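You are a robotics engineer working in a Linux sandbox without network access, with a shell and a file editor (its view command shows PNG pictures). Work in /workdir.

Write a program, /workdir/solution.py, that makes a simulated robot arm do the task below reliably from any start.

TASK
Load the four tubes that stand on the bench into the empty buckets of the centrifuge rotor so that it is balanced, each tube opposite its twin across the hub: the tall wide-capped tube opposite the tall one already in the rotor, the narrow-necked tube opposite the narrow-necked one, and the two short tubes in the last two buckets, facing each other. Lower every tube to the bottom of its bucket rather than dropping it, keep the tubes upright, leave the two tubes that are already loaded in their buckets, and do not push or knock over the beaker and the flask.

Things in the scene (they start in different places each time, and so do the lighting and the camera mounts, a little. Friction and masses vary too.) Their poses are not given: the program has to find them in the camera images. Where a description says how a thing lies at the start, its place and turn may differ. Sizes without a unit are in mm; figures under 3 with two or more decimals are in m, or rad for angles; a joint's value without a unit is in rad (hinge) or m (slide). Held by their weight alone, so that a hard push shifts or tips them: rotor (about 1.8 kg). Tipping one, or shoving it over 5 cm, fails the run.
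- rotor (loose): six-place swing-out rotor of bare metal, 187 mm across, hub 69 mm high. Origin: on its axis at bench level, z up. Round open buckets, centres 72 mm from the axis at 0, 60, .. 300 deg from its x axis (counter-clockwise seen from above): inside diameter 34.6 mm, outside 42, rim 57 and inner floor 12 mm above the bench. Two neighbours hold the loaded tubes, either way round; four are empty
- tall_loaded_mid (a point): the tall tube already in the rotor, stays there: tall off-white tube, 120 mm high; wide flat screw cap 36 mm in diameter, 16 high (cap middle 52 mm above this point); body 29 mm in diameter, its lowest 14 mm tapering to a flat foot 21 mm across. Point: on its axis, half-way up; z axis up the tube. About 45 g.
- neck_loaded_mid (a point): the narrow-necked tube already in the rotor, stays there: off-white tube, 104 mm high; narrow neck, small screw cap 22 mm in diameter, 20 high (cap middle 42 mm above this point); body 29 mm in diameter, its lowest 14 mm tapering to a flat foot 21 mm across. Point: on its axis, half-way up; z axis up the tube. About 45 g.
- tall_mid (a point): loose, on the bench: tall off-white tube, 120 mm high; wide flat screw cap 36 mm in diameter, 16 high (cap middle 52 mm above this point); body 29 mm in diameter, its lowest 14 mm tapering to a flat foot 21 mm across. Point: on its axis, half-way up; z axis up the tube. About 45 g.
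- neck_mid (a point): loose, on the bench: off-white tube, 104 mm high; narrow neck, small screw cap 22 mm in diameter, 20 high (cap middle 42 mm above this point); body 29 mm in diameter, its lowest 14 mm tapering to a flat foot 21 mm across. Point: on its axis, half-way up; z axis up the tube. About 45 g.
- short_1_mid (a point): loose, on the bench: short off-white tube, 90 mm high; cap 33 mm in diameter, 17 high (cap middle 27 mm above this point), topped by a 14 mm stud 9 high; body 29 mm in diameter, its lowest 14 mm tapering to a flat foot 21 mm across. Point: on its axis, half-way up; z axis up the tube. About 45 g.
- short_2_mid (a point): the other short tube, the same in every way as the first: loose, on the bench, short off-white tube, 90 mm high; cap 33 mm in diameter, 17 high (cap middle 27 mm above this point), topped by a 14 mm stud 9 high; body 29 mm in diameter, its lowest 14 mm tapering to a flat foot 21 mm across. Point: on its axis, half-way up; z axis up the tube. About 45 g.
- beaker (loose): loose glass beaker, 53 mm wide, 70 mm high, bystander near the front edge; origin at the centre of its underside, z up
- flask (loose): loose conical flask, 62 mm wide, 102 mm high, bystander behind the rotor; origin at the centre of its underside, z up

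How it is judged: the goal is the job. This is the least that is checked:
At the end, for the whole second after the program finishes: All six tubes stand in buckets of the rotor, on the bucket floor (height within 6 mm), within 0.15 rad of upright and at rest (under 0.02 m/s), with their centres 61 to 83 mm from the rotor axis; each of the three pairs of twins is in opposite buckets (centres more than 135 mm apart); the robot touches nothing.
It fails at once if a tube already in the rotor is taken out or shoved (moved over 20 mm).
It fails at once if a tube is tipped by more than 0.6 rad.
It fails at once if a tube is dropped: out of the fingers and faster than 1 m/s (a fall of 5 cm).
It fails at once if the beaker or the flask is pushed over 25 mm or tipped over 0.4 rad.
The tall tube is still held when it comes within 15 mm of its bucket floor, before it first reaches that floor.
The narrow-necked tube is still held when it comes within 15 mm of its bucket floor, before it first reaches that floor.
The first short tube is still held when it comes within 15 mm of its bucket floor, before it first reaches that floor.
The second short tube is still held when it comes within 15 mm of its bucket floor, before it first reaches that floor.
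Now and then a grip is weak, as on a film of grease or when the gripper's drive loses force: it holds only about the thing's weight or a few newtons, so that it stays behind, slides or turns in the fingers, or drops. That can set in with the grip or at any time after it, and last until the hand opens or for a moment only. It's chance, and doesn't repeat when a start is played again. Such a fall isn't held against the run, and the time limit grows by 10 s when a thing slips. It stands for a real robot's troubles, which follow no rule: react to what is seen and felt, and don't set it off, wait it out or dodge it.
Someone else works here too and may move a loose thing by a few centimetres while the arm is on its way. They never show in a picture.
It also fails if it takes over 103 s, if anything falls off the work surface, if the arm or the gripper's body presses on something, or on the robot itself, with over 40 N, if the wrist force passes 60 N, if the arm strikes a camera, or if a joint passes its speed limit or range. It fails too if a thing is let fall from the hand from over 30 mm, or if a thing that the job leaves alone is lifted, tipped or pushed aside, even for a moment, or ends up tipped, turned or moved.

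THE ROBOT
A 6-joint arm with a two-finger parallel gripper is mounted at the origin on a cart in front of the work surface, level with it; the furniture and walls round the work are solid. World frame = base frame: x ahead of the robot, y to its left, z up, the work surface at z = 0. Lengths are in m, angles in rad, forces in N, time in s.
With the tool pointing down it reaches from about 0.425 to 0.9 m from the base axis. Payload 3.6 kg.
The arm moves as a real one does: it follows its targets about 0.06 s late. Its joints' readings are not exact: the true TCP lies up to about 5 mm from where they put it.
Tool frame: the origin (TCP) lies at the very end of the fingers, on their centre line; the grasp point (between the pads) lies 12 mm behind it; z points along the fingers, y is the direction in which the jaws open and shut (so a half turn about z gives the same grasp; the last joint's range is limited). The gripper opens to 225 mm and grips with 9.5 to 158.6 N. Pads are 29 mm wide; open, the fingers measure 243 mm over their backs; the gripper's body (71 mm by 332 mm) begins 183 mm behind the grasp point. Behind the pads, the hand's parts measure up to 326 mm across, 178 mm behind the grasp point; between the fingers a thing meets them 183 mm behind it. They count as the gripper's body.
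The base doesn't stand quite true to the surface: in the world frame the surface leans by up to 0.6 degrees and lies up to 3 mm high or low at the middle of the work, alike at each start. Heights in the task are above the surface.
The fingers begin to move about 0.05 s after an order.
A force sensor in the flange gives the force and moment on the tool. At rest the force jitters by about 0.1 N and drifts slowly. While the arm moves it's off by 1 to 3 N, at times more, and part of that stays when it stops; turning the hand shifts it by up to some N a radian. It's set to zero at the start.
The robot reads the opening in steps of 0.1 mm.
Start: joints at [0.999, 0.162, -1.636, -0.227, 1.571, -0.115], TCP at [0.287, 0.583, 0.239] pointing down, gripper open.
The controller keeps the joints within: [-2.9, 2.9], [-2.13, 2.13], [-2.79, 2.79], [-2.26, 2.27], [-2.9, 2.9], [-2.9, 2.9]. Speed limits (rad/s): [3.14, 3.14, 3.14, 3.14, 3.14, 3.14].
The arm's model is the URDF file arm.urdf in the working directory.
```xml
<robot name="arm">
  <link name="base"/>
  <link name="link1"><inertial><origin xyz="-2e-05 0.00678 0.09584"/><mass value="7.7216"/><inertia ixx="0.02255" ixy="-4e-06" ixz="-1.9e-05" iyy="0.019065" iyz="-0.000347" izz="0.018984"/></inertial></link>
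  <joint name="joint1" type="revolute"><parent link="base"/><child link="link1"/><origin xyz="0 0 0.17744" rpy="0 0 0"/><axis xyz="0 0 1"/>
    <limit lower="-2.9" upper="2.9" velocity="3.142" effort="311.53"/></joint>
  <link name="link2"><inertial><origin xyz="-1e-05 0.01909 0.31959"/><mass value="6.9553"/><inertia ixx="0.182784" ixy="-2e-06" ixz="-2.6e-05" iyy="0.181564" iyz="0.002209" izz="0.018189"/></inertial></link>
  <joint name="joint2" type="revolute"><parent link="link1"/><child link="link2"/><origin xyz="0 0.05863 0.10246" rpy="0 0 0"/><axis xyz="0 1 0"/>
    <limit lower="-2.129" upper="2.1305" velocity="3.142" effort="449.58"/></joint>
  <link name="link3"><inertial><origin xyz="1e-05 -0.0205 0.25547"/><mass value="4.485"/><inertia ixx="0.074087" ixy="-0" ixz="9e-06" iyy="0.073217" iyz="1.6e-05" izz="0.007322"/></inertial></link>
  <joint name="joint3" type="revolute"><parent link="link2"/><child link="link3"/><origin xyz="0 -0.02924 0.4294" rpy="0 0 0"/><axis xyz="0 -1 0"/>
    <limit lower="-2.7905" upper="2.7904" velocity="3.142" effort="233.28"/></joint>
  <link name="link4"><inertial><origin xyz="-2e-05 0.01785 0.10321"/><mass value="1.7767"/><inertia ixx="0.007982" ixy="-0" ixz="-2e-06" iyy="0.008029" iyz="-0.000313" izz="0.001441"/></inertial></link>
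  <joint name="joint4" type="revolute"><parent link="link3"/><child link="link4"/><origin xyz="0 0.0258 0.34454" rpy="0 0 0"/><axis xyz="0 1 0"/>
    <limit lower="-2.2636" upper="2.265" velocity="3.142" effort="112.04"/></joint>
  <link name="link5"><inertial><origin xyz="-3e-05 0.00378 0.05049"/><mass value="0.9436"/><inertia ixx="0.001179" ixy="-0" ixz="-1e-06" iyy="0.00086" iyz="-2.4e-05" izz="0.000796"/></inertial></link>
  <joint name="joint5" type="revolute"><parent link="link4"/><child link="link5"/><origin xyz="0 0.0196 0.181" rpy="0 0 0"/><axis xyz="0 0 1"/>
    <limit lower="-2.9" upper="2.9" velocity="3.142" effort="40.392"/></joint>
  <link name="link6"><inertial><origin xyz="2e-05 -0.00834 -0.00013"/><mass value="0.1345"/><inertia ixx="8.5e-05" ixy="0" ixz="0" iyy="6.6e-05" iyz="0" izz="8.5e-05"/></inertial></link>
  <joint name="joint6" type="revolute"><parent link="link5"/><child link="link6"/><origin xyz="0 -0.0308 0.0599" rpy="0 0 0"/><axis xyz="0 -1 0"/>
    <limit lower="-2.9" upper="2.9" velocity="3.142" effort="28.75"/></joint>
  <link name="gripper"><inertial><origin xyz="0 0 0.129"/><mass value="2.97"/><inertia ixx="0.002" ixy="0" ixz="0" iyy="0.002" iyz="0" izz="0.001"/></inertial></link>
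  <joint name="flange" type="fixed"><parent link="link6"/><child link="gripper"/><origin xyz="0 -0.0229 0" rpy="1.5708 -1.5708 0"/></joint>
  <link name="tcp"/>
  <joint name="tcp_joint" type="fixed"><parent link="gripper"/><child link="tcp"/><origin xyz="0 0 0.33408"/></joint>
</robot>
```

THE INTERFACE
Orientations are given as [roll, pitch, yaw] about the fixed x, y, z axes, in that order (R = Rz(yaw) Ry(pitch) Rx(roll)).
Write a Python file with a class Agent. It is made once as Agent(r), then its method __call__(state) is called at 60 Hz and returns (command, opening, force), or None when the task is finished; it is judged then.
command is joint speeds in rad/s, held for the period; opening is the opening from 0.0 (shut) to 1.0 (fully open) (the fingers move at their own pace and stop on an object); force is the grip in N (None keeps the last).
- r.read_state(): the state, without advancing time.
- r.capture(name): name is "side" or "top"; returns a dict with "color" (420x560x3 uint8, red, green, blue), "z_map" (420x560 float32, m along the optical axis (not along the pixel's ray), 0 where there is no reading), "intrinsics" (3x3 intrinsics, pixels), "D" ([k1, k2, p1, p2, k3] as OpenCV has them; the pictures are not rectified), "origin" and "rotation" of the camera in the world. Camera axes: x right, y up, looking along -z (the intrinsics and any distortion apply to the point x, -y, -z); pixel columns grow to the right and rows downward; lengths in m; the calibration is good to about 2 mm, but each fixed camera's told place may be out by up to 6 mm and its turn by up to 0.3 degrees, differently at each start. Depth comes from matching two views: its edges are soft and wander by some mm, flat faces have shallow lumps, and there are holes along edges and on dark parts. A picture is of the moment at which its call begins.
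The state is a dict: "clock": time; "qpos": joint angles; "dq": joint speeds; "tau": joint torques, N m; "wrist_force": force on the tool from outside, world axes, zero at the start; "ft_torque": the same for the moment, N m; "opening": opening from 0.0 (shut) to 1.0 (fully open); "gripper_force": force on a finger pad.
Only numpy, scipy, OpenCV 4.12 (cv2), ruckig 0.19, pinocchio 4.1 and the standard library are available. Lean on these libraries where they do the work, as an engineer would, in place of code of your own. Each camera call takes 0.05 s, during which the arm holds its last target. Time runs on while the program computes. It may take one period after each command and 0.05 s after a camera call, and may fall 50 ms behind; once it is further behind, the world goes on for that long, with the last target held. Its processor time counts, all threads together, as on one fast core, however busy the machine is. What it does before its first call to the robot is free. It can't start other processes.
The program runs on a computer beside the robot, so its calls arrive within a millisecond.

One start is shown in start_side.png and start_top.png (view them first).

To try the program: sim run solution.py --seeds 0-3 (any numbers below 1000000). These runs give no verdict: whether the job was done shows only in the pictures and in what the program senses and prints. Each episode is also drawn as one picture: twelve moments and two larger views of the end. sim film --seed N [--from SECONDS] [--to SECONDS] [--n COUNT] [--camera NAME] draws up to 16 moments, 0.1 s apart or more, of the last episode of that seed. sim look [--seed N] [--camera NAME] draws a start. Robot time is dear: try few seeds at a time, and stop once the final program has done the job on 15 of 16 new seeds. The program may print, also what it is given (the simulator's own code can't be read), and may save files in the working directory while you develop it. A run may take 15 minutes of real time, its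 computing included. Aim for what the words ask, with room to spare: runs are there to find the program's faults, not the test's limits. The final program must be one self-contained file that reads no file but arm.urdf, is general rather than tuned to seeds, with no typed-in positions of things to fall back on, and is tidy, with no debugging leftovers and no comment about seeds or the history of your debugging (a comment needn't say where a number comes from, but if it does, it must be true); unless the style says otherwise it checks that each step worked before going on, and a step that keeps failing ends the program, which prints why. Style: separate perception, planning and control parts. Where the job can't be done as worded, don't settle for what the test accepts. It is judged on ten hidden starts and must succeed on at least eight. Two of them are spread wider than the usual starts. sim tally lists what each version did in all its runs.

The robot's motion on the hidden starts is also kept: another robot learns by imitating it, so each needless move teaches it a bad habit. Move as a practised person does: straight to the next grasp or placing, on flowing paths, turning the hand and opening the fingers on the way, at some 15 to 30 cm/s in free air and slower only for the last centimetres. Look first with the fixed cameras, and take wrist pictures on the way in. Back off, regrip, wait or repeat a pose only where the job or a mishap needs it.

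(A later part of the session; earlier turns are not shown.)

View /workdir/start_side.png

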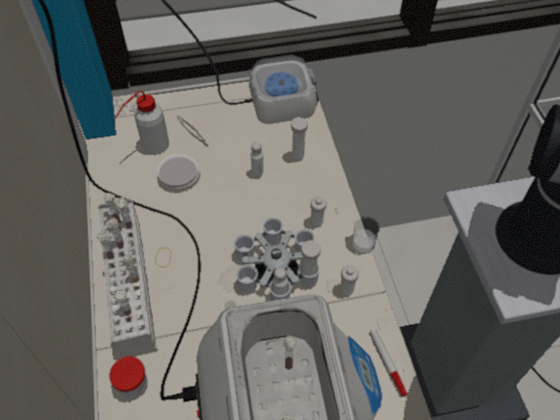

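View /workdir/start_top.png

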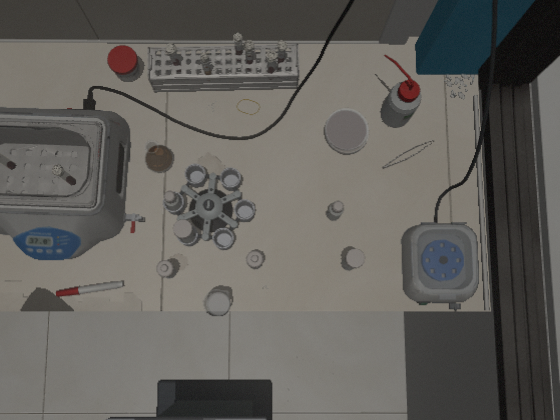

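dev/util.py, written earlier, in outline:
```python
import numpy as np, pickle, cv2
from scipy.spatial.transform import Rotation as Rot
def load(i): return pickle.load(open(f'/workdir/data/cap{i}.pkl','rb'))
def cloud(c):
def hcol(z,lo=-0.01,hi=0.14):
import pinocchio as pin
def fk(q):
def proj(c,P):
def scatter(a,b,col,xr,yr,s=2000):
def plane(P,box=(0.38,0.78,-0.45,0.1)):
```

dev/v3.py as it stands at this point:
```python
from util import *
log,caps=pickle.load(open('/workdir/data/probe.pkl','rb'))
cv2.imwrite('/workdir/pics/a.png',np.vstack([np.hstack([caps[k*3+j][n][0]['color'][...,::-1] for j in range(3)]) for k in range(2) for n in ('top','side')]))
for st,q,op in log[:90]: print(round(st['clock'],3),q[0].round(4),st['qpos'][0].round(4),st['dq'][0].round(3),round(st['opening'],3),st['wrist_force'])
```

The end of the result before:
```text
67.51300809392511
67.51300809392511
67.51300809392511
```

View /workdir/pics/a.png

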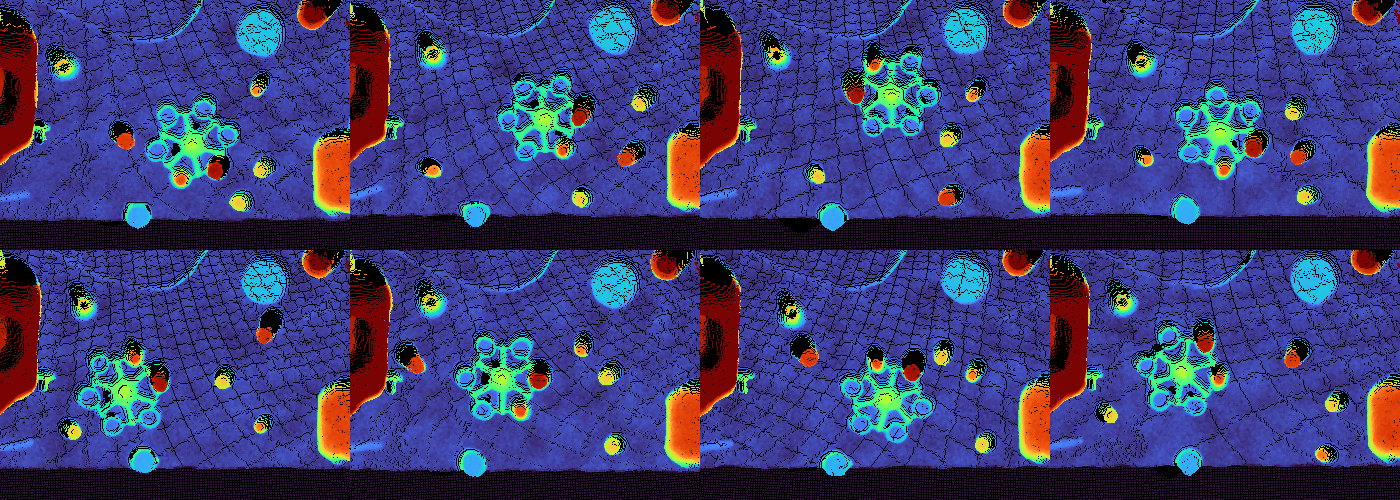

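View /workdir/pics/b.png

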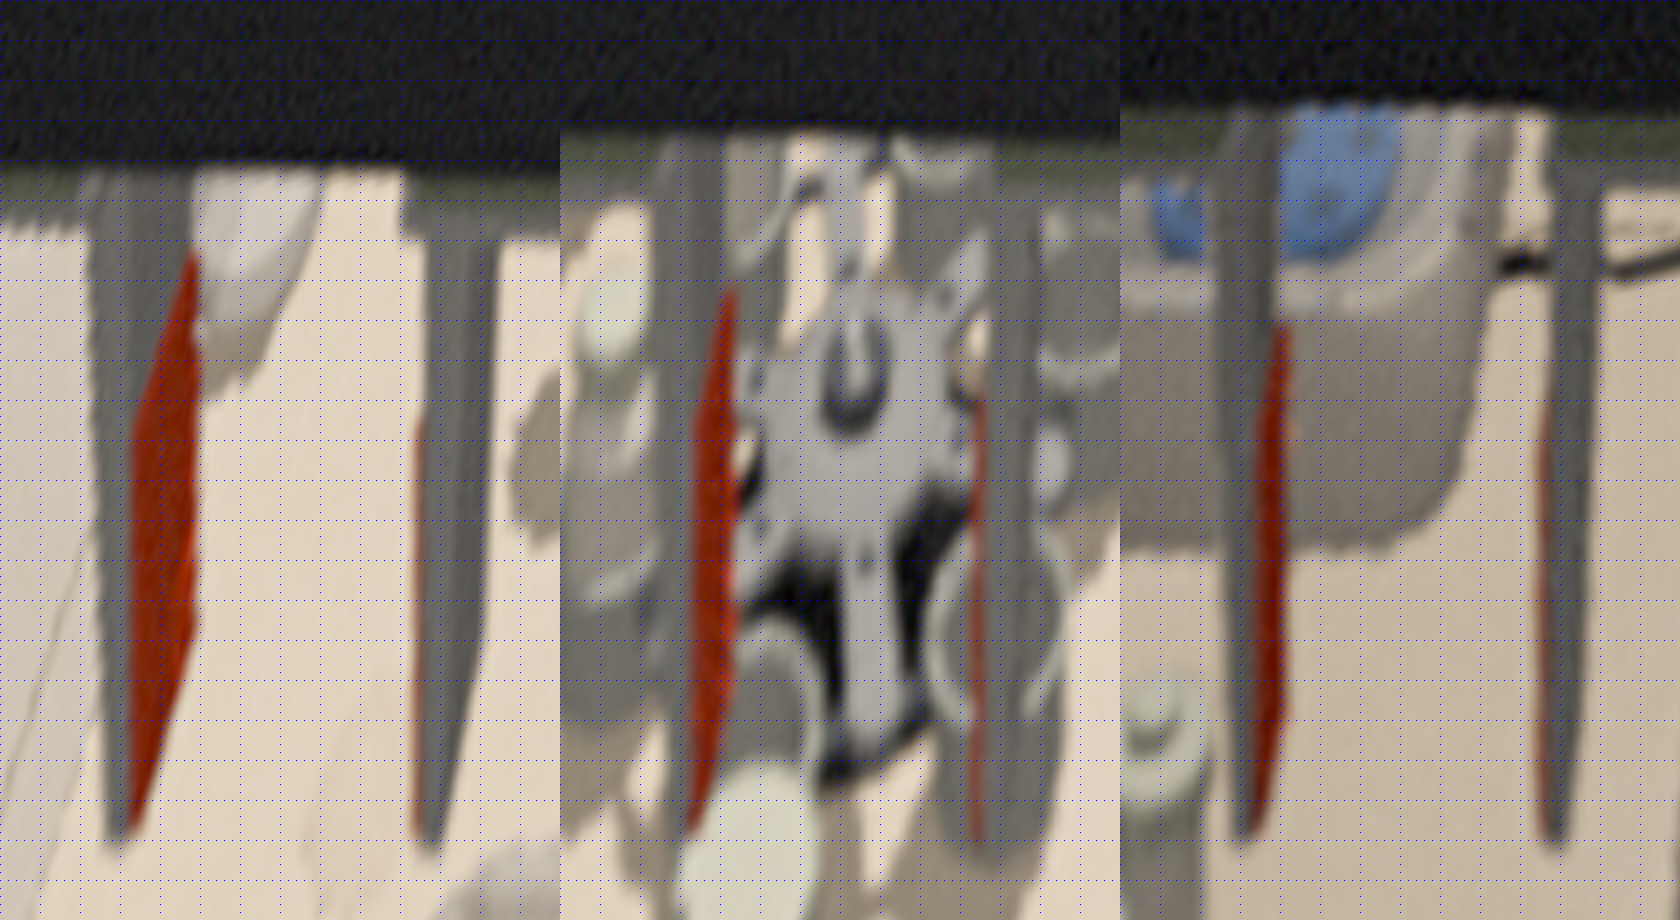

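```bash
cd /workdir && cat > dev/p1_head.py <<'E'
"""Load four tubes into a centrifuge rotor so that each faces its twin.

Perception finds things roughly in depth and then exactly by their edges in colour. It works in
a bench frame (the base frame, levelled to the bench) and measures where the hand really is in it.
Planning chooses buckets, order, grasps and routes. Control follows the routes, feels for contact
and checks every step.

A hand pose is [x, y, z, yaw, tilt]: the TCP, the turn about the vertical, and the lean of the
fingers about the jaw axis, which is always level. Lengths are in m, angles in rad.
"""
import itertools
from collections import deque
from dataclasses import dataclass, field

import cv2
import numpy as np
import pinocchio as pin
from scipy.spatial.transform import Rotation

cv2.setNumThreads(1)

DT = 1 / 60
X, Y, UP = np.eye(3)

# Rotor
BUCKET_ORBIT, BUCKET_INNER, BUCKET_OUTER = 0.072, 0.0173, 0.021
RIM_HEIGHT, FLOOR_HEIGHT = 0.057, 0.012
ROTOR_RADIUS, HUB_HEIGHT = 0.0935, 0.069
PITCH = np.pi / 3

# Hand
STROKE = 0.225
PAD_HALF_WIDTH, PAD_LENGTH, PAD_THICKNESS = 0.0145, 0.102, 0.002
FINGER_THICKNESS = 0.011
BODY_HALF_WIDTH, BODY_HALF_LENGTH = 0.0355, 0.166
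BODY_START, BODY_END = 0.190, 0.334

BODY_RADIUS = 0.0145


@dataclass(frozen=True)
class Kind:
    """A kind of tube. Heights are measured from its foot."""
    name: str
    profile: tuple      # (height, radius) corners of its outline
    cap_radius: float
    cap_bottom: float
    cap_top: float
    hold: float         # height of the fingertips when it is held by the cap

    @property
    def height(self):
        return self.profile[-1][0]

    def radius(self, height):
        return np.interp(height, *zip(*self.profile), left=0, right=0)


FOOT = ((0, 0.0105), (0.014, BODY_RADIUS))
TALL = Kind("tall", FOOT + ((0.104, BODY_RADIUS), (0.104, 0.018), (0.120, 0.018)),
            0.018, 0.104, 0.120, 0.088)
NECK = Kind("narrow-necked", FOOT + ((0.072, BODY_RADIUS), (0.080, 0.009), (0.084, 0.009),
                                     (0.084, 0.011), (0.104, 0.011)),
            0.011, 0.084, 0.104, 0.080)
SHORT = Kind("short", FOOT + ((0.064, BODY_RADIUS), (0.064, 0.0165), (0.081, 0.0165),
                              (0.081, 0.007), (0.090, 0.007)),
             0.0165, 0.064, 0.081, 0.059)


@dataclass(eq=False)
class Tube:
    kind: Kind
    foot: np.ndarray
    axis: np.ndarray = field(default_factory=UP.copy)
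    bucket: int | None = None
    held: bool = False

    @property
    def standing(self):
        return self.axis[2] > 0.95

    def point(self, height):
        return self.foot + np.multiply.outer(height, self.axis)


@dataclass
class Rotor:
    centre: np.ndarray
    angle: float

    def bucket(self, index, height=FLOOR_HEIGHT):
        return self.centre + BUCKET_ORBIT * heading(self.angle + index * PITCH) + height * UP


class Failure(Exception):
    """The job cannot go on."""


def unit(v):
    return v / np.linalg.norm(v, axis=-1, keepdims=True)


def heading(angle):
    return np.stack([np.cos(angle), np.sin(angle), np.zeros_like(angle)], -1)


def wrap(angle, period):
    return (angle + period / 2) % period - period / 2


def hand_axes(pose):
    """The tool's x, y and z axes as columns, for one pose or an array of poses."""
    ahead, tilt = heading(pose[..., 3]), pose[..., 4, None]
    return np.stack([np.cos(tilt) * ahead + np.sin(tilt) * UP, np.cross(ahead, UP),
                     np.sin(tilt) * ahead - np.cos(tilt) * UP], -1)


E
cat > dev/p2_perc.py <<'E'
# ------------------------------------------------------------------------------------ perception

MAP_CORNER, MAP_CELL, MAP_SHAPE = np.array([0.30, -0.63]), 0.003, (220, 345)
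MAP_X, MAP_Y = MAP_CORNER[:, None, None] + MAP_CELL * np.indices(MAP_SHAPE)
WORK_LOW, WORK_HIGH = np.array([0.36, -0.46]), np.array([0.80, 0.13])
WORK_MIDDLE = np.append((WORK_LOW + WORK_HIGH) / 2, 0)
WORK_AREA = ((MAP_X > WORK_LOW[0]) & (MAP_X < WORK_HIGH[0])
             & (MAP_Y > WORK_LOW[1]) & (MAP_Y < WORK_HIGH[1]))


def cells_near(point, radius):
    return (MAP_X - point[0]) ** 2 + (MAP_Y - point[1]) ** 2 < radius ** 2


def cell_position(cell):
    return np.array([MAP_X[cell], MAP_Y[cell], 0.0])


def height_map(points):
    """The highest point over each map cell; NaN where there is none."""
    rows, cols = np.rint((points[:, :2] - MAP_CORNER) / MAP_CELL).astype(int).T
    inside = (rows >= 0) & (rows < MAP_SHAPE[0]) & (cols >= 0) & (cols < MAP_SHAPE[1])
    heights = np.full(MAP_SHAPE[0] * MAP_SHAPE[1], -np.inf, np.float32)
    np.maximum.at(heights, (rows * MAP_SHAPE[1] + cols)[inside], points[inside, 2])
    return np.where(np.isinf(heights), np.nan, heights).reshape(MAP_SHAPE)


def square(size):
    return np.ones((size, size), np.uint8)


class Camera:
    """A fixed camera, with its pose in the bench frame."""

    def __init__(self, shot):
        self.matrix, self.distortion = np.array(shot["intrinsics"]), np.array(shot["D"], float)
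        self.axes = Rotation.from_euler("xyz", shot["rotation"]).as_matrix() * [1, -1, -1]
        self.origin = np.array(shot["origin"], float)
        rows, cols = shot["z_map"].shape
        pixels = np.dstack(np.meshgrid(np.arange(cols), np.arange(rows))).astype(np.float32)
        flat = cv2.undistortPoints(pixels.reshape(-1, 1, 2), self.matrix, self.distortion)
        self.rays = np.dstack([flat.reshape(rows, cols, 2), np.ones((rows, cols), np.float32)])
        self.lean = self._level(shot["z_map"])

    def _level(self, depth):
        """Move the camera so that the bench it sees is z = 0; return the bench's lean."""
        points = self.cloud(depth)[depth > 0]
        points = points[np.all((points[:, :2] > WORK_LOW) & (points[:, :2] < WORK_HIGH), 1)]
        design = np.c_[points[:, :2] - WORK_MIDDLE[:2], np.ones(len(points))]
        plane = np.zeros(3)
        for band in (0.025, 0.012, 0.008, 0.007):
            near = np.abs(design @ plane - points[:, 2]) < band
            plane = np.linalg.lstsq(design[near], points[near, 2], rcond=None)[0]
        lean = np.array([plane[1], -plane[0], 0])
        self.move(-lean, WORK_MIDDLE + plane[2] * UP, WORK_MIDDLE)
        return lean

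    def move(self, turn, source, target):
        """Turn the camera about the point source, then shift source to target."""
        rotation = Rotation.from_rotvec(turn).as_matrix()
        self.axes = rotation @ self.axes
        self.origin = rotation @ (self.origin - source) + target

    def cloud(self, depth):
        return cv2.transform(self.rays * depth[..., None], np.c_[self.axes, self.origin])

    def depth(self, points):
        return (points - self.origin) @ self.axes[:, 2]

    def project(self, points):
        local = (points - self.origin) @ self.axes
        flat = local[..., :2] / local[..., 2:]
        flat *= 1 + self.distortion[0] * np.sum(flat ** 2, -1, keepdims=True)
        return flat * np.diag(self.matrix)[:2] + self.matrix[:2, 2]


class View:
    """One picture. Where the hand's pose is given, the robot is left out of the height maps."""
    ZOOM = 3

    def __init__(self, camera, shot, hand=None, gap=0.0):
        self.camera, self.colour = camera, shot["color"]
        self.depth = cv2.medianBlur(shot["z_map"], 3)
        self.cloud = camera.cloud(self.depth)
        self.scenery = self.depth > 0
        if hand is not None:
            self.scenery &= ~self._robot_mask(hand, gap)
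        self.heights = height_map(self.cloud[self.scenery])

    def _robot_mask(self, hand, gap):
        mask = ((self.cloud[..., 2] > 0.3) & (self.depth > 0)).astype(np.uint8)
        boxes = [((-BODY_HALF_WIDTH, BODY_HALF_WIDTH), (-BODY_HALF_LENGTH, BODY_HALF_LENGTH),
                  (-BODY_END, -BODY_START + 0.015))]
        boxes += [((-PAD_HALF_WIDTH, PAD_HALF_WIDTH), (side * gap / 2, side * (gap / 2 + FINGER_THICKNESS)),
                   (-BODY_START, 0)) for side in (-1, 1)]
        for box in boxes:
            corners = np.array(list(itertools.product(*box))) @ hand_axes(hand).T + hand[:3]
            cv2.fillConvexPoly(mask, cv2.convexHull(np.rint(self.camera.project(corners)).astype(np.int32)), 1)
        return cv2.dilate(mask, square(7)) > 0

    def solid_heights(self):
        """The height map without the false points that soft depth edges hang in the air."""
        step = cv2.morphologyEx(self.depth, cv2.MORPH_GRADIENT, square(3))
        return height_map(self.cloud[self.scenery & (step < 0.02)])

    def depth_error(self, points):
        """How far the surface seen lies behind each point; NaN where there is no reading."""
        pixels = self.camera.project(points).astype(np.float32)
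        seen = cv2.remap(self.depth, pixels[None], None, cv2.INTER_NEAREST)[0]
        return np.where(seen > 0, seen - self.camera.depth(points), np.nan)

    def fit_outline(self, points, tangents, motions, spans):
        """Move an outline onto the picture's edges.

        motions(points) gives the points' displacement per unit of each parameter, and spans each
        parameter's range. Returns the parameters and the edges' mean strength, from 0 to 1.
        """
        in_sight = ~(self.depth_error(points) < -0.035)
        if in_sight.sum() < 12:
            return np.zeros(len(spans)), 0.0
        points, tangents = points[in_sight], tangents[in_sight]
        du, dv = unit(self.camera.project(points + 1e-3 * tangents) - self.camera.project(points)).T
        across = np.c_[dv * dv, -2 * du * dv, du * du].astype(np.float32)

        def structure(patch):
            gu, gv = (cv2.Sobel(patch, -1, *order, scale=self.ZOOM / 8) for order in ((1, 0), (0, 1)))
            return np.dstack([cv2.transform(g, np.ones((1, 3))) for g in (gu * gu, gu * gv, gv * gv)])

        def strength(samples):
            contrast = np.sqrt(np.abs(np.einsum("mnk,nk->mn", samples, across)))
            return np.mean(contrast / (contrast + 25), 1)

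        return self._search(points, motions, spans, structure, strength)

    def fit_red(self, points, weights, motions, spans):
        """Move a weighted set of points onto what is red. Returns the parameters and the redness."""
        def redness(patch):
            return np.maximum(patch[..., 0] - 1.2 * patch[..., 1], 0)

        return self._search(points, motions, spans, redness, lambda s: s @ weights / weights.sum())

    def _search(self, points, motions, spans, feature, score):
        """Coarse-to-fine search for the motion of the points that scores best in a feature image."""
        pixels = self.camera.project(points)
        flow = np.array([self.camera.project(points + 1e-3 * m) - pixels for m in motions(points)]) / 1e-3
        reach = np.abs(flow).max((1, 2))
        margin = reach @ np.abs(spans).max(1) + 4
        size = self.depth.shape[::-1]
        low = np.clip(pixels.min(0) - margin, 0, np.subtract(size, 2)).astype(int)
        high = np.clip(pixels.max(0) + margin, low + 2, size).astype(int)
        patch = self.colour[low[1]:high[1], low[0]:high[0]].astype(np.float32)
        image = feature(cv2.resize(patch, None, fx=self.ZOOM, fy=self.ZOOM, interpolation=cv2.INTER_CUBIC))
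        pixels = ((pixels - low + 0.5) * self.ZOOM - 0.5).astype(np.float32)
        flow = (flow * self.ZOOM).reshape(len(spans), -1).astype(np.float32)
        steps = 0.7 / reach
        axes = [np.arange(a, b + step / 2, step) for (a, b), step in zip(spans, steps)]
        for _ in range(3):
            trials = np.stack(np.meshgrid(*axes), -1).reshape(-1, len(spans)).astype(np.float32)
            moved = pixels + (trials @ flow).reshape(len(trials), -1, 2)
            scores = score(cv2.remap(image, moved, None, cv2.INTER_LINEAR))
            best = trials[np.argmax(scores)].astype(float)
            steps = steps / 3
            axes = best[:, None] + steps[:, None] * np.arange(-2, 3)
        return best, float(scores.max())


def circle(centre, radius, u=X, v=Y):
    """Points about 2.5 mm apart on a circle in the plane of u and v, and their tangents."""
    angles = np.linspace(0, 2 * np.pi, int(radius / 0.0004), endpoint=False)[:, None]
    return centre + radius * (np.cos(angles) * u + np.sin(angles) * v), np.cos(angles) * v - np.sin(angles) * u


def tube_outline(tube, camera):
    """Points and tangents of the tube's edges that the camera sees."""
    kind = tube.kind
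    sight = unit(camera.origin - tube.point(kind.height / 2))
    side = unit(np.cross(tube.axis, sight))
    front = np.cross(side, tube.axis)
    corners = {kind.profile[0], kind.profile[-1], (kind.cap_top, kind.cap_radius)}
    parts = [circle(tube.point(height), radius, side, front) for height, radius in sorted(corners)]
    heights = np.arange(0.002, kind.cap_top, 0.0025 / max(sight @ front, 0.1))
    for sign in (-1, 1):
        flank = tube.point(heights) + sign * kind.radius(heights)[:, None] * side
        parts.append((flank, np.broadcast_to(tube.axis, flank.shape)))
    points, tangents = (np.vstack(column) for column in zip(*parts))
    rays = (points - tube.foot)[:, None] + np.arange(0.003, 0.12, 0.003)[:, None] * sight
    along = rays @ tube.axis
    hidden = np.any(np.hypot(rays @ side, rays @ front) < kind.radius(along) - 0.0003, 1)
    hidden |= (points - tube.foot) @ UP + tube.foot[2] < (RIM_HEIGHT + 0.005 if tube.bucket is not None else -1)
    return points[~hidden], tangents[~hidden]


def ring_kernel(inner, outer):
    reach = int(outer / MAP_CELL) + 1
    radius = MAP_CELL * np.hypot(*np.mgrid[-reach:reach + 1, -reach:reach + 1])
    kernel = ((radius >= inner) & (radius <= outer)).astype(np.float32)
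    return kernel / kernel.sum()


def share(mask, kernel):
    return cv2.filter2D(mask.astype(np.float32), -1, kernel, borderType=cv2.BORDER_CONSTANT)


def cap_scores(heights, kind, base=0.0):
    """For each map cell, how well it fits the cap of a tube that stands at height base (1 is best)."""
    above = heights - (base + kind.cap_top)
    ceiling = kind.height - kind.cap_top + 0.007
    disc = ring_kernel(0, kind.cap_radius - 0.002)
    around = ring_kernel(kind.cap_radius + 0.005, kind.cap_radius + 0.011)
    on_cap = (above > -0.008) & (above < ceiling)
    return share(on_cap, disc) - share(above > ceiling, disc) - share(above > -0.015, around)


def best_cell(scores, allowed):
    """The middle of the highest peak among the allowed cells, and its score."""
    scores = np.where(allowed, scores, -1)
    cell = np.unravel_index(np.argmax(scores), MAP_SHAPE)
    peak = cells_near(cell_position(cell), 0.008) & (scores >= scores[cell] - 0.1)
    return np.array([MAP_X[peak].mean(), MAP_Y[peak].mean(), 0.0]), float(scores[cell])


def refine_tube(view, tube, reach=0.005):
    """The foot of a standing tube, from its edges, and their strength."""
    shift, strength = view.fit_outline(*tube_outline(tube, view.camera), lambda _: (X, Y), [(-reach, reach)] * 2)
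    return tube.foot + [*shift, 0], strength


def rotor_template(angle):
    """Map patch that is positive on the rotor's hub, arms and rims and negative beside them."""
    x, y = MAP_CELL * np.mgrid[-35:36, -35:36]
    radius, bearing = np.hypot(x, y), np.arctan2(y, x) - angle
    to_bucket = np.abs(radius * np.exp(1j * wrap(bearing, PITCH)) - BUCKET_ORBIT)
    to_arm = radius * np.abs(np.sin(wrap(bearing - PITCH / 2, PITCH)))
    solid = (radius < 0.024) | ((to_arm < 0.005) & (radius < 0.07)) | (np.abs(to_bucket - 0.019) < 0.003)
    free = (cv2.dilate(solid.astype(np.uint8), square(5)) == 0) & (radius < 0.105)
    return (solid / solid.sum() - free / free.sum()).astype(np.float32) / 2


ROTOR_TEMPLATES = {angle: rotor_template(angle) for angle in np.arange(0, PITCH - 0.01, PITCH / 15)}


def find_rotor(view, allowed):
    """The rotor's rough pose from depth, with its axis in an allowed cell, and the match (1 is best)."""
    heights = view.heights
    evidence = ((heights > 0.03) & (heights < 0.08)).astype(np.float32) - (heights < 0.022)
    col, row, width, depth = cv2.boundingRect(allowed.astype(np.uint8))
    window = np.pad(evidence, 35)[row:row + depth + 70, col:col + width + 70]
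    scores = np.array([cv2.matchTemplate(window, t, cv2.TM_CCORR) for t in ROTOR_TEMPLATES.values()])
    turn, i, j = np.unravel_index(np.argmax(scores), scores.shape)
    return Rotor(cell_position((row + i, col + j)), list(ROTOR_TEMPLATES)[turn]), float(scores.max())


def refine_rotor(view, rotor):
    """The rotor's pose from the edges of its bucket rims, and their strength."""
    rims = [circle(rotor.bucket(i, RIM_HEIGHT), r) for i in range(6) for r in (BUCKET_INNER, BUCKET_OUTER)]
    points, tangents = (np.vstack(column)[::2] for column in zip(*rims))
    (dx, dy, turn), strength = view.fit_outline(
        points, tangents, lambda p: (X, Y, np.cross(UP, p - rotor.centre)),
        [(-0.006, 0.006), (-0.006, 0.006), (-0.06, 0.06)])
    return Rotor(rotor.centre + [dx, dy, 0], rotor.angle + turn), strength


def hand_error(view, hand, gap):
    """Where the empty hand is seen, less where it is believed to be; None if it is not in sight.

    The depth of the body's face gives the error across the fingers' width, and the red pads give it
    along the jaws and in height.
    """
    axes = hand_axes(hand)
    sight = unit(view.camera.origin - hand[:3]) @ axes
    facing = np.sign(sight[0])
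    local = (view.cloud[::2, ::2].reshape(-1, 3) - hand[:3]) @ axes
    behind = local[:, 0] - facing * BODY_HALF_WIDTH
    on_face = (np.abs(behind) < 0.02) & (np.abs(local[:, 1]) < 0.13) & (np.abs(local[:, 2] + 0.27) < 0.035)
    if on_face.sum() < 100:
        return None
    across = np.median(behind[on_face])

    def face(xs, ys, area):
        points = np.array(list(itertools.product(xs, ys, np.linspace(-PAD_LENGTH + 0.002, -0.002, 25))))
        return points, np.full(len(points), area / len(points))

    faces = [face([facing * PAD_HALF_WIDTH], side * (gap / 2 + PAD_THICKNESS * np.array([0.25, 0.75])),
                  PAD_THICKNESS * abs(sight[0])) for side in (-1, 1)]
    faces.append(face(PAD_HALF_WIDTH * np.linspace(-0.875, 0.875, 8), [-np.sign(sight[1]) * gap / 2],
                      2 * PAD_HALF_WIDTH * max(abs(sight[1]), 1e-3)))
    points, weights = (np.concatenate(column) for column in zip(*faces))
    shift, redness = view.fit_red((points + across * X) @ axes.T + hand[:3], weights,
                                  lambda _: axes.T[1:], [(-0.018, 0.018)] * 2)
    return axes @ [across, *shift] if redness > 8 else None


E
cat > dev/t1.py <<'E'
from util import load,pickle,fk,hcol
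import time
exec(open('/workdir/dev/p1_head.py').read()+open('/workdir/dev/p2_perc.py').read())
np.set_printoptions(precision=2,suppress=True,linewidth=160)
def draw(view,sets,size=(200,170),z=4):
    pts=np.vstack(sets);uv=view.camera.project(pts);c=((uv.min(0)+uv.max(0))/2).astype(int)
    lo=np.clip(c-np.array(size)//2,0,np.array([560,420])-size)
    im=view.colour[lo[1]:lo[1]+size[1],lo[0]:lo[0]+size[0],::-1]
    im=cv2.resize(cv2.convertScaleAbs(im,alpha=230/np.percentile(im,98)),None,fx=z,fy=z,interpolation=cv2.INTER_CUBIC)
    for u,v in np.rint((uv-lo+.5)*z-.5).astype(int): cv2.circle(im,(u,v),0,(0,0,255),-1); cv2.circle(im,(u+1,v),0,(0,0,255),-1)
    return im
if __name__=='__main__':
  ims=[]
  for i in range(8):
    d=load(i);res={}
    for n in ('top','side'):
        t0=time.process_time();cam=Camera(d[n][0]);t1=time.process_time();v=View(cam,d[n][0]);t2=time.process_time()
        r0,s=find_rotor(v,WORK_AREA);t3=time.process_time();r,e=refine_rotor(v,r0);t4=time.process_time()
        if i==0: print(np.diff([t0,t1,t2,t3,t4])*1000)
        print(i,n,'rotor',r.centre*1000,round(np.degrees(r.angle),2),(r.centre-r0.centre)*1000,round(np.degrees(r.angle-r0.angle),2),round(s,2),round(e,2))
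        ok=WORK_AREA&~cells_near(r.centre,0.1);T=[];sets=[circle(r.bucket(k,RIM_HEIGHT),rr)[0] for k in range(6) for rr in (BUCKET_INNER,BUCKET_OUTER)]
        for k in (TALL,NECK,SHORT,SHORT):
            sc=cap_scores(v.heights,k);p,s=best_cell(sc,ok);ok=ok&~cells_near(p,0.03);s2=best_cell(sc,ok)[1]
            f,e=refine_tube(v,Tube(k,p));T.append(f);sets.append(tube_outline(Tube(k,f),cam)[0])
            print('     ',k.name,f*1000,(f-p)*1000,round(s,2),round(s2,2),round(e,2))
        T[2:]=sorted(T[2:],key=lambda p:p[0]+3*p[1])
        res[n]=np.array([r.centre]+T)
        if i in (4,6): ims.append(draw(v,sets))
    print('   diff',((res['side']-res['top'])[:,:2]*1000).round(1).tolist())
  cv2.imwrite('/workdir/pics/a.png',np.vstack([np.hstack(ims[:2]),np.hstack(ims[2:])]))
  log,caps=pickle.load(open('/workdir/data/probe.pkl','rb'))
  cam=Camera(caps[0]['side'][0]);L=Rotation.from_rotvec(-(cam.lean+Camera(caps[0]['top'][0]).lean)/2).as_matrix()
  for c in caps[1:]:
    p,R=fk(c['state']['qpos']);p=L@(p-WORK_MIDDLE)+WORK_MIDDLE;hand=np.r_[p,np.arctan2(R[1,0],R[0,0]),0];g=c['state']['opening']*STROKE
    t0=time.process_time();v=View(cam,c['side'][0],hand,g);t1=time.process_time();e=hand_error(v,hand,g);print(hand,e if e is None else e*1000,t1-t0,time.process_time()-t1)
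E
cd dev; OMP_NUM_THREADS=1 python3 t1.py
```

View /workdir/pics/a.png

```text
[61.92  9.62  8.68  9.99]
0 top rotor [ 511.71 -186.24    0.  ] 41.39 [-1.29 -0.24  0.  ] 1.39 0.85 0.52
      tall [516.67 -54.26   0.  ] [-1.47 -3.26  0.  ] 0.97 0.2 0.48
      narrow-necked [ 621.38 -312.22    0.  ] [1.88 1.28 0.  ] 0.88 0.37 0.55
      short [ 395.52 -278.67    0.  ] [ 1.02 -1.17  0.  ] 0.99 0.94 0.5
      short [ 458.93 -324.08    0.  ] [-1.57 -1.58  0.  ] 0.94 0.59 0.51
[40.87 11.74  7.82  4.89]
0 side rotor [ 514.51 -196.03    0.  ] 41.26 [1.51 1.97 0.  ] 1.26 0.55 0.57
      tall [518.68 -62.98   0.  ] [-2.12  0.62  0.  ] 0.95 0.07 0.66
      narrow-necked [ 624.32 -321.22    0.  ] [1.32 0.78 0.  ] 0.75 0.42 0.55
      short [ 397.55 -287.62    0.  ] [-0.6  -0.05  0.  ] 0.78 0.75 0.51
      short [ 464.37 -324.36    0.  ] [2.37 7.78 0.  ] 0.75 0.37 0.5
   diff [[2.8, -9.8], [2.0, -8.7], [2.9, -9.0], [5.4, -0.3], [2.0, -8.9]]
1 top rotor [ 560.66 -188.01    0.  ] 33.0 [-3.34  0.99  0.  ] 1.0 0.83 0.59
      tall [ 482.47 -349.68    0.  ] [-0.53  0.46  0.  ] 0.89 0.19 0.53
      narrow-necked [458.5   36.21   0.  ] [-1.1   1.41  0.  ] 1.0 0.46 0.51
      short [ 595.37 -380.26    0.  ] [1.75 0.36 0.  ] 0.99 0.99 0.57
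      short [ 401.04 -257.76    0.  ] [-2.46  1.74  0.  ] 0.99 0.57 0.56
1 side rotor [ 565.43 -183.04    0.  ] 33.46 [1.43 5.96 0.  ] 1.46 0.59 0.53
      tall [ 486.79 -347.47    0.  ] [2.93 0.53 0.  ] 0.82 0.21 0.56
      narrow-necked [461.09  40.14   0.  ] [-0.91  1.14  0.  ] 0.99 0.45 0.47
      short [688.68  30.81   0.  ] [-3.03 -4.33  0.  ] 0.8 0.77 0.32
      short [ 407.98 -255.48    0.  ] [3.31 0.52 0.  ] 0.77 0.71 0.51
   diff [[4.8, 5.0], [4.3, 2.2], [2.6, 3.9], [-187.4, 124.8], [287.6, 288.6]]
2 top rotor [ 609.95 -185.26    0.  ] 30.01 [-2.05 -2.26  0.  ] 2.01 0.81 0.58
      tall [ 404.12 -290.82    0.  ] [1.26 3.18 0.  ] 0.9 0.01 0.56
      narrow-necked [ 610.9  -345.85    0.  ] [2.9  0.15 0.  ] 0.92 0.35 0.56
      short [ 519.46 -292.64    0.  ] [-2.54  3.5   0.  ] 1.0 0.93 0.53
      short [447.99 -34.46   0.  ] [-0.01  2.54  0.  ] 0.93 0.64 0.57
2 side rotor [ 610.16 -180.36    0.  ] 29.17 [1.16 5.64 0.  ] -2.83 0.54 0.58
      tall [ 402.64 -285.92    0.  ] [0.04 0.58 0.  ] 0.85 0.1 0.6
      narrow-necked [ 611.1  -337.79    0.  ] [-2.4   5.71  0.  ] 0.75 0.35 0.58
      short [451.7  -28.68   0.  ] [1.7  2.07 0.  ] 0.89 0.78 0.5
      short [ 521.75 -286.08    0.  ] [1.46 2.78 0.  ] 0.78 0.63 0.51
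   diff [[0.2, 4.9], [-1.5, 4.9], [0.2, 8.1], [2.3, 6.6], [3.7, 5.8]]
3 top rotor [ 532.98 -141.84    0.  ] 5.25 [-4.02 -0.84  0.  ] 1.25 0.84 0.55
      tall [ 486.92 -297.29    0.  ] [ 1.42 -0.79  0.  ] 0.89 0.08 0.5
      narrow-necked [480.49   5.81   0.  ] [-1.01  1.31  0.  ] 1.0 0.33 0.49
      short [ 575.12 -286.34    0.  ] [ 3.12 -0.34  0.  ] 0.97 0.91 0.47
      short [ 405.9  -309.03    0.  ] [-0.6   1.47  0.  ] 0.91 0.61 0.53
3 side rotor [ 526.95 -136.47    0.  ] 6.04 [1.95 4.53 0.  ] -1.96 0.6 0.54
      tall [ 480.14 -291.      0.  ] [ 2.28 -0.    0.  ] 0.74 0.31 0.51
      narrow-necked [474.45  11.9    0.  ] [ 1.95 -0.1   0.  ] 0.88 0.42 0.5
      short [ 569.99 -280.88    0.  ] [2.99 2.62 0.  ] 0.79 0.77 0.48
      short [ 398.62 -303.53    0.  ] [-3.38 -0.53  0.  ] 0.77 0.72 0.48
   diff [[-6.0, 5.4], [-6.8, 6.3], [-6.0, 6.1], [-7.3, 5.5], [-5.1, 5.5]]
4 top rotor [516.11 -50.59   0.  ] 43.03 [-2.89 -2.59  0.  ] -0.97 0.83 0.57
      tall [ 629.22 -326.55    0.  ] [-0.78  2.59  0.  ] 0.93 0.28 0.53
      narrow-necked [ 444.87 -319.85    0.  ] [-0.63 -0.35  0.  ] 0.88 0.43 0.53
      short [ 533.97 -249.54    0.  ] [-2.03 -4.54  0.  ] 0.99 0.91 0.49
      short [436.81  53.24   0.  ] [0.31 0.74 0.  ] 0.91 0.67 0.53
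4 side rotor [516.78 -50.28   0.  ] 43.09 [3.78 3.72 0.  ] -0.91 0.59 0.63
      tall [ 631.05 -326.6     0.  ] [0.67 0.03 0.  ] 0.84 0.01 0.59
      narrow-necked [ 446.57 -317.12    0.  ] [3.17 2.68 0.  ] 0.84 0.4 0.59
      short [436.02  53.3    0.  ] [-1.98  0.8   0.  ] 0.91 0.84 0.51
      short [ 537.4  -246.33    0.  ] [-0.1   1.67  0.  ] 0.84 0.74 0.52
   diff [[0.7, 0.3], [1.8, -0.0], [1.7, 2.7], [3.4, 3.2], [-0.8, 0.1]]
5 top rotor [ 539.29 -106.13    0.  ] 28.79 [-3.71 -1.13  0.  ] 0.79 0.87 0.55
      tall [569.76  64.29   0.  ] [ 1.26 -4.71  0.  ] 0.94 0.17 0.51
      narrow-necked [ 600.23 -263.75    0.  ] [ 1.73 -2.75  0.  ] 1.0 0.35 0.53
      short [ 545.14 -316.24    0.  ] [ 0.64 -2.74  0.  ] 1.0 0.99 0.48
      short [ 407.82 -322.53    0.  ] [1.32 2.97 0.  ] 0.99 0.65 0.51
5 side rotor [ 544.61 -109.96    0.  ] 29.21 [1.61 7.04 0.  ] 1.21 0.6 0.56
      tall [570.86  62.55   0.  ] [-1.76 -0.82  0.  ] 0.88 0.16 0.47
      narrow-necked [ 607.38 -264.22    0.  ] [ 2.88 -1.72  0.  ] 0.72 0.37 0.55
      short [ 551.1  -315.73    0.  ] [-0.9   0.77  0.  ] 0.85 0.76 0.5
      short [692.34  29.56   0.  ] [-3.66 -2.69  0.  ] 0.76 0.74 0.27
   diff [[5.3, -3.8], [1.1, -1.7], [7.2, -0.5], [143.3, 6.8], [147.2, 345.8]]
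6 top rotor [ 502.95 -175.36    0.  ] 15.2 [-1.05 -1.36  0.  ] -0.8 0.84 0.49
      tall [582.79 -18.19   0.  ] [-0.71 -0.19  0.  ] 1.0 0.0 0.47
      narrow-necked [ 551.03 -344.71    0.  ] [0.53 0.29 0.  ] 0.92 0.36 0.5
      short [ 584.99 -280.75    0.  ] [0.49 3.75 0.  ] 0.97 0.93 0.45
      short [ 410.66 -361.69    0.  ] [0.26 3.11 0.  ] 0.93 0.53 0.44
6 side rotor [ 503.72 -167.81    0.  ] 14.67 [2.72 3.19 0.  ] -1.33 0.59 0.57
      tall [585.88 -12.83   0.  ] [1.74 2.17 0.  ] 0.91 0.21 0.5
      narrow-necked [ 550.65 -338.18    0.  ] [0.15 0.82 0.  ] 0.91 0.33 0.54
      short [ 585.22 -276.07    0.  ] [0.22 0.53 0.  ] 0.78 0.75 0.52
      short [671.26  23.63   0.  ] [0.76 4.13 0.  ] 0.75 0.72 0.28
   diff [[0.8, 7.6], [3.1, 5.4], [-0.4, 6.5], [174.6, 85.6], [86.3, 304.4]]
7 top rotor [554.14 -65.94   0.  ] 21.21 [-3.86  0.06  0.  ] 1.21 0.85 0.55
      tall [ 578.48 -286.34    0.  ] [-0.52  0.16  0.  ] 0.93 0.18 0.48
      narrow-necked [ 391.5  -344.16    0.  ] [2.7  1.44 0.  ] 0.96 0.35 0.5
      short [467.85  78.39   0.  ] [-1.15 -0.61  0.  ] 0.97 0.96 0.49
      short [ 488.36 -365.45    0.  ] [-2.14 -0.95  0.  ] 0.96 0.68 0.45
7 side rotor [552.53 -64.47   0.  ] 21.2 [3.53 4.53 0.  ] 1.2 0.66 0.62
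      tall [ 577.32 -282.56    0.  ] [0.98 1.44 0.  ] 0.81 0.04 0.56
      narrow-necked [ 388.68 -342.38    0.  ] [0.18 1.12 0.  ] 0.76 0.47 0.61
      short [466.71  81.79   0.  ] [ 0.21 -0.71  0.  ] 0.94 0.68 0.49
      short [ 487.39 -363.9     0.  ] [-1.61 -0.3   0.  ] 0.68 0.62 0.61
   diff [[-1.6, 1.5], [-1.2, 3.8], [-2.8, 1.8], [-1.0, 1.6], [-1.1, 3.4]]
[0.5  0.15 0.28 1.57 0.  ] [-3.37 -3.26 -1.37] 0.009006639999999955 0.0042750700000002695
[ 0.55 -0.05  0.17  1.57  0.  ] [-1.73 -3.54  1.37] 0.007066909999999815 0.0035611000000002058
[ 0.55 -0.25  0.17  1.57  0.  ] [-0.96 -3.09  3.28] 0.007555050000000119 0.0032049299999998837
[ 0.6  -0.15  0.17  2.36  0.  ] None 0.006325750000000241 0.002401649999999922
[ 0.5  -0.15  0.17  2.46  0.  ] [-2.72 -6.12 -8.64] 0.006976589999999838 0.0028907199999999023
```

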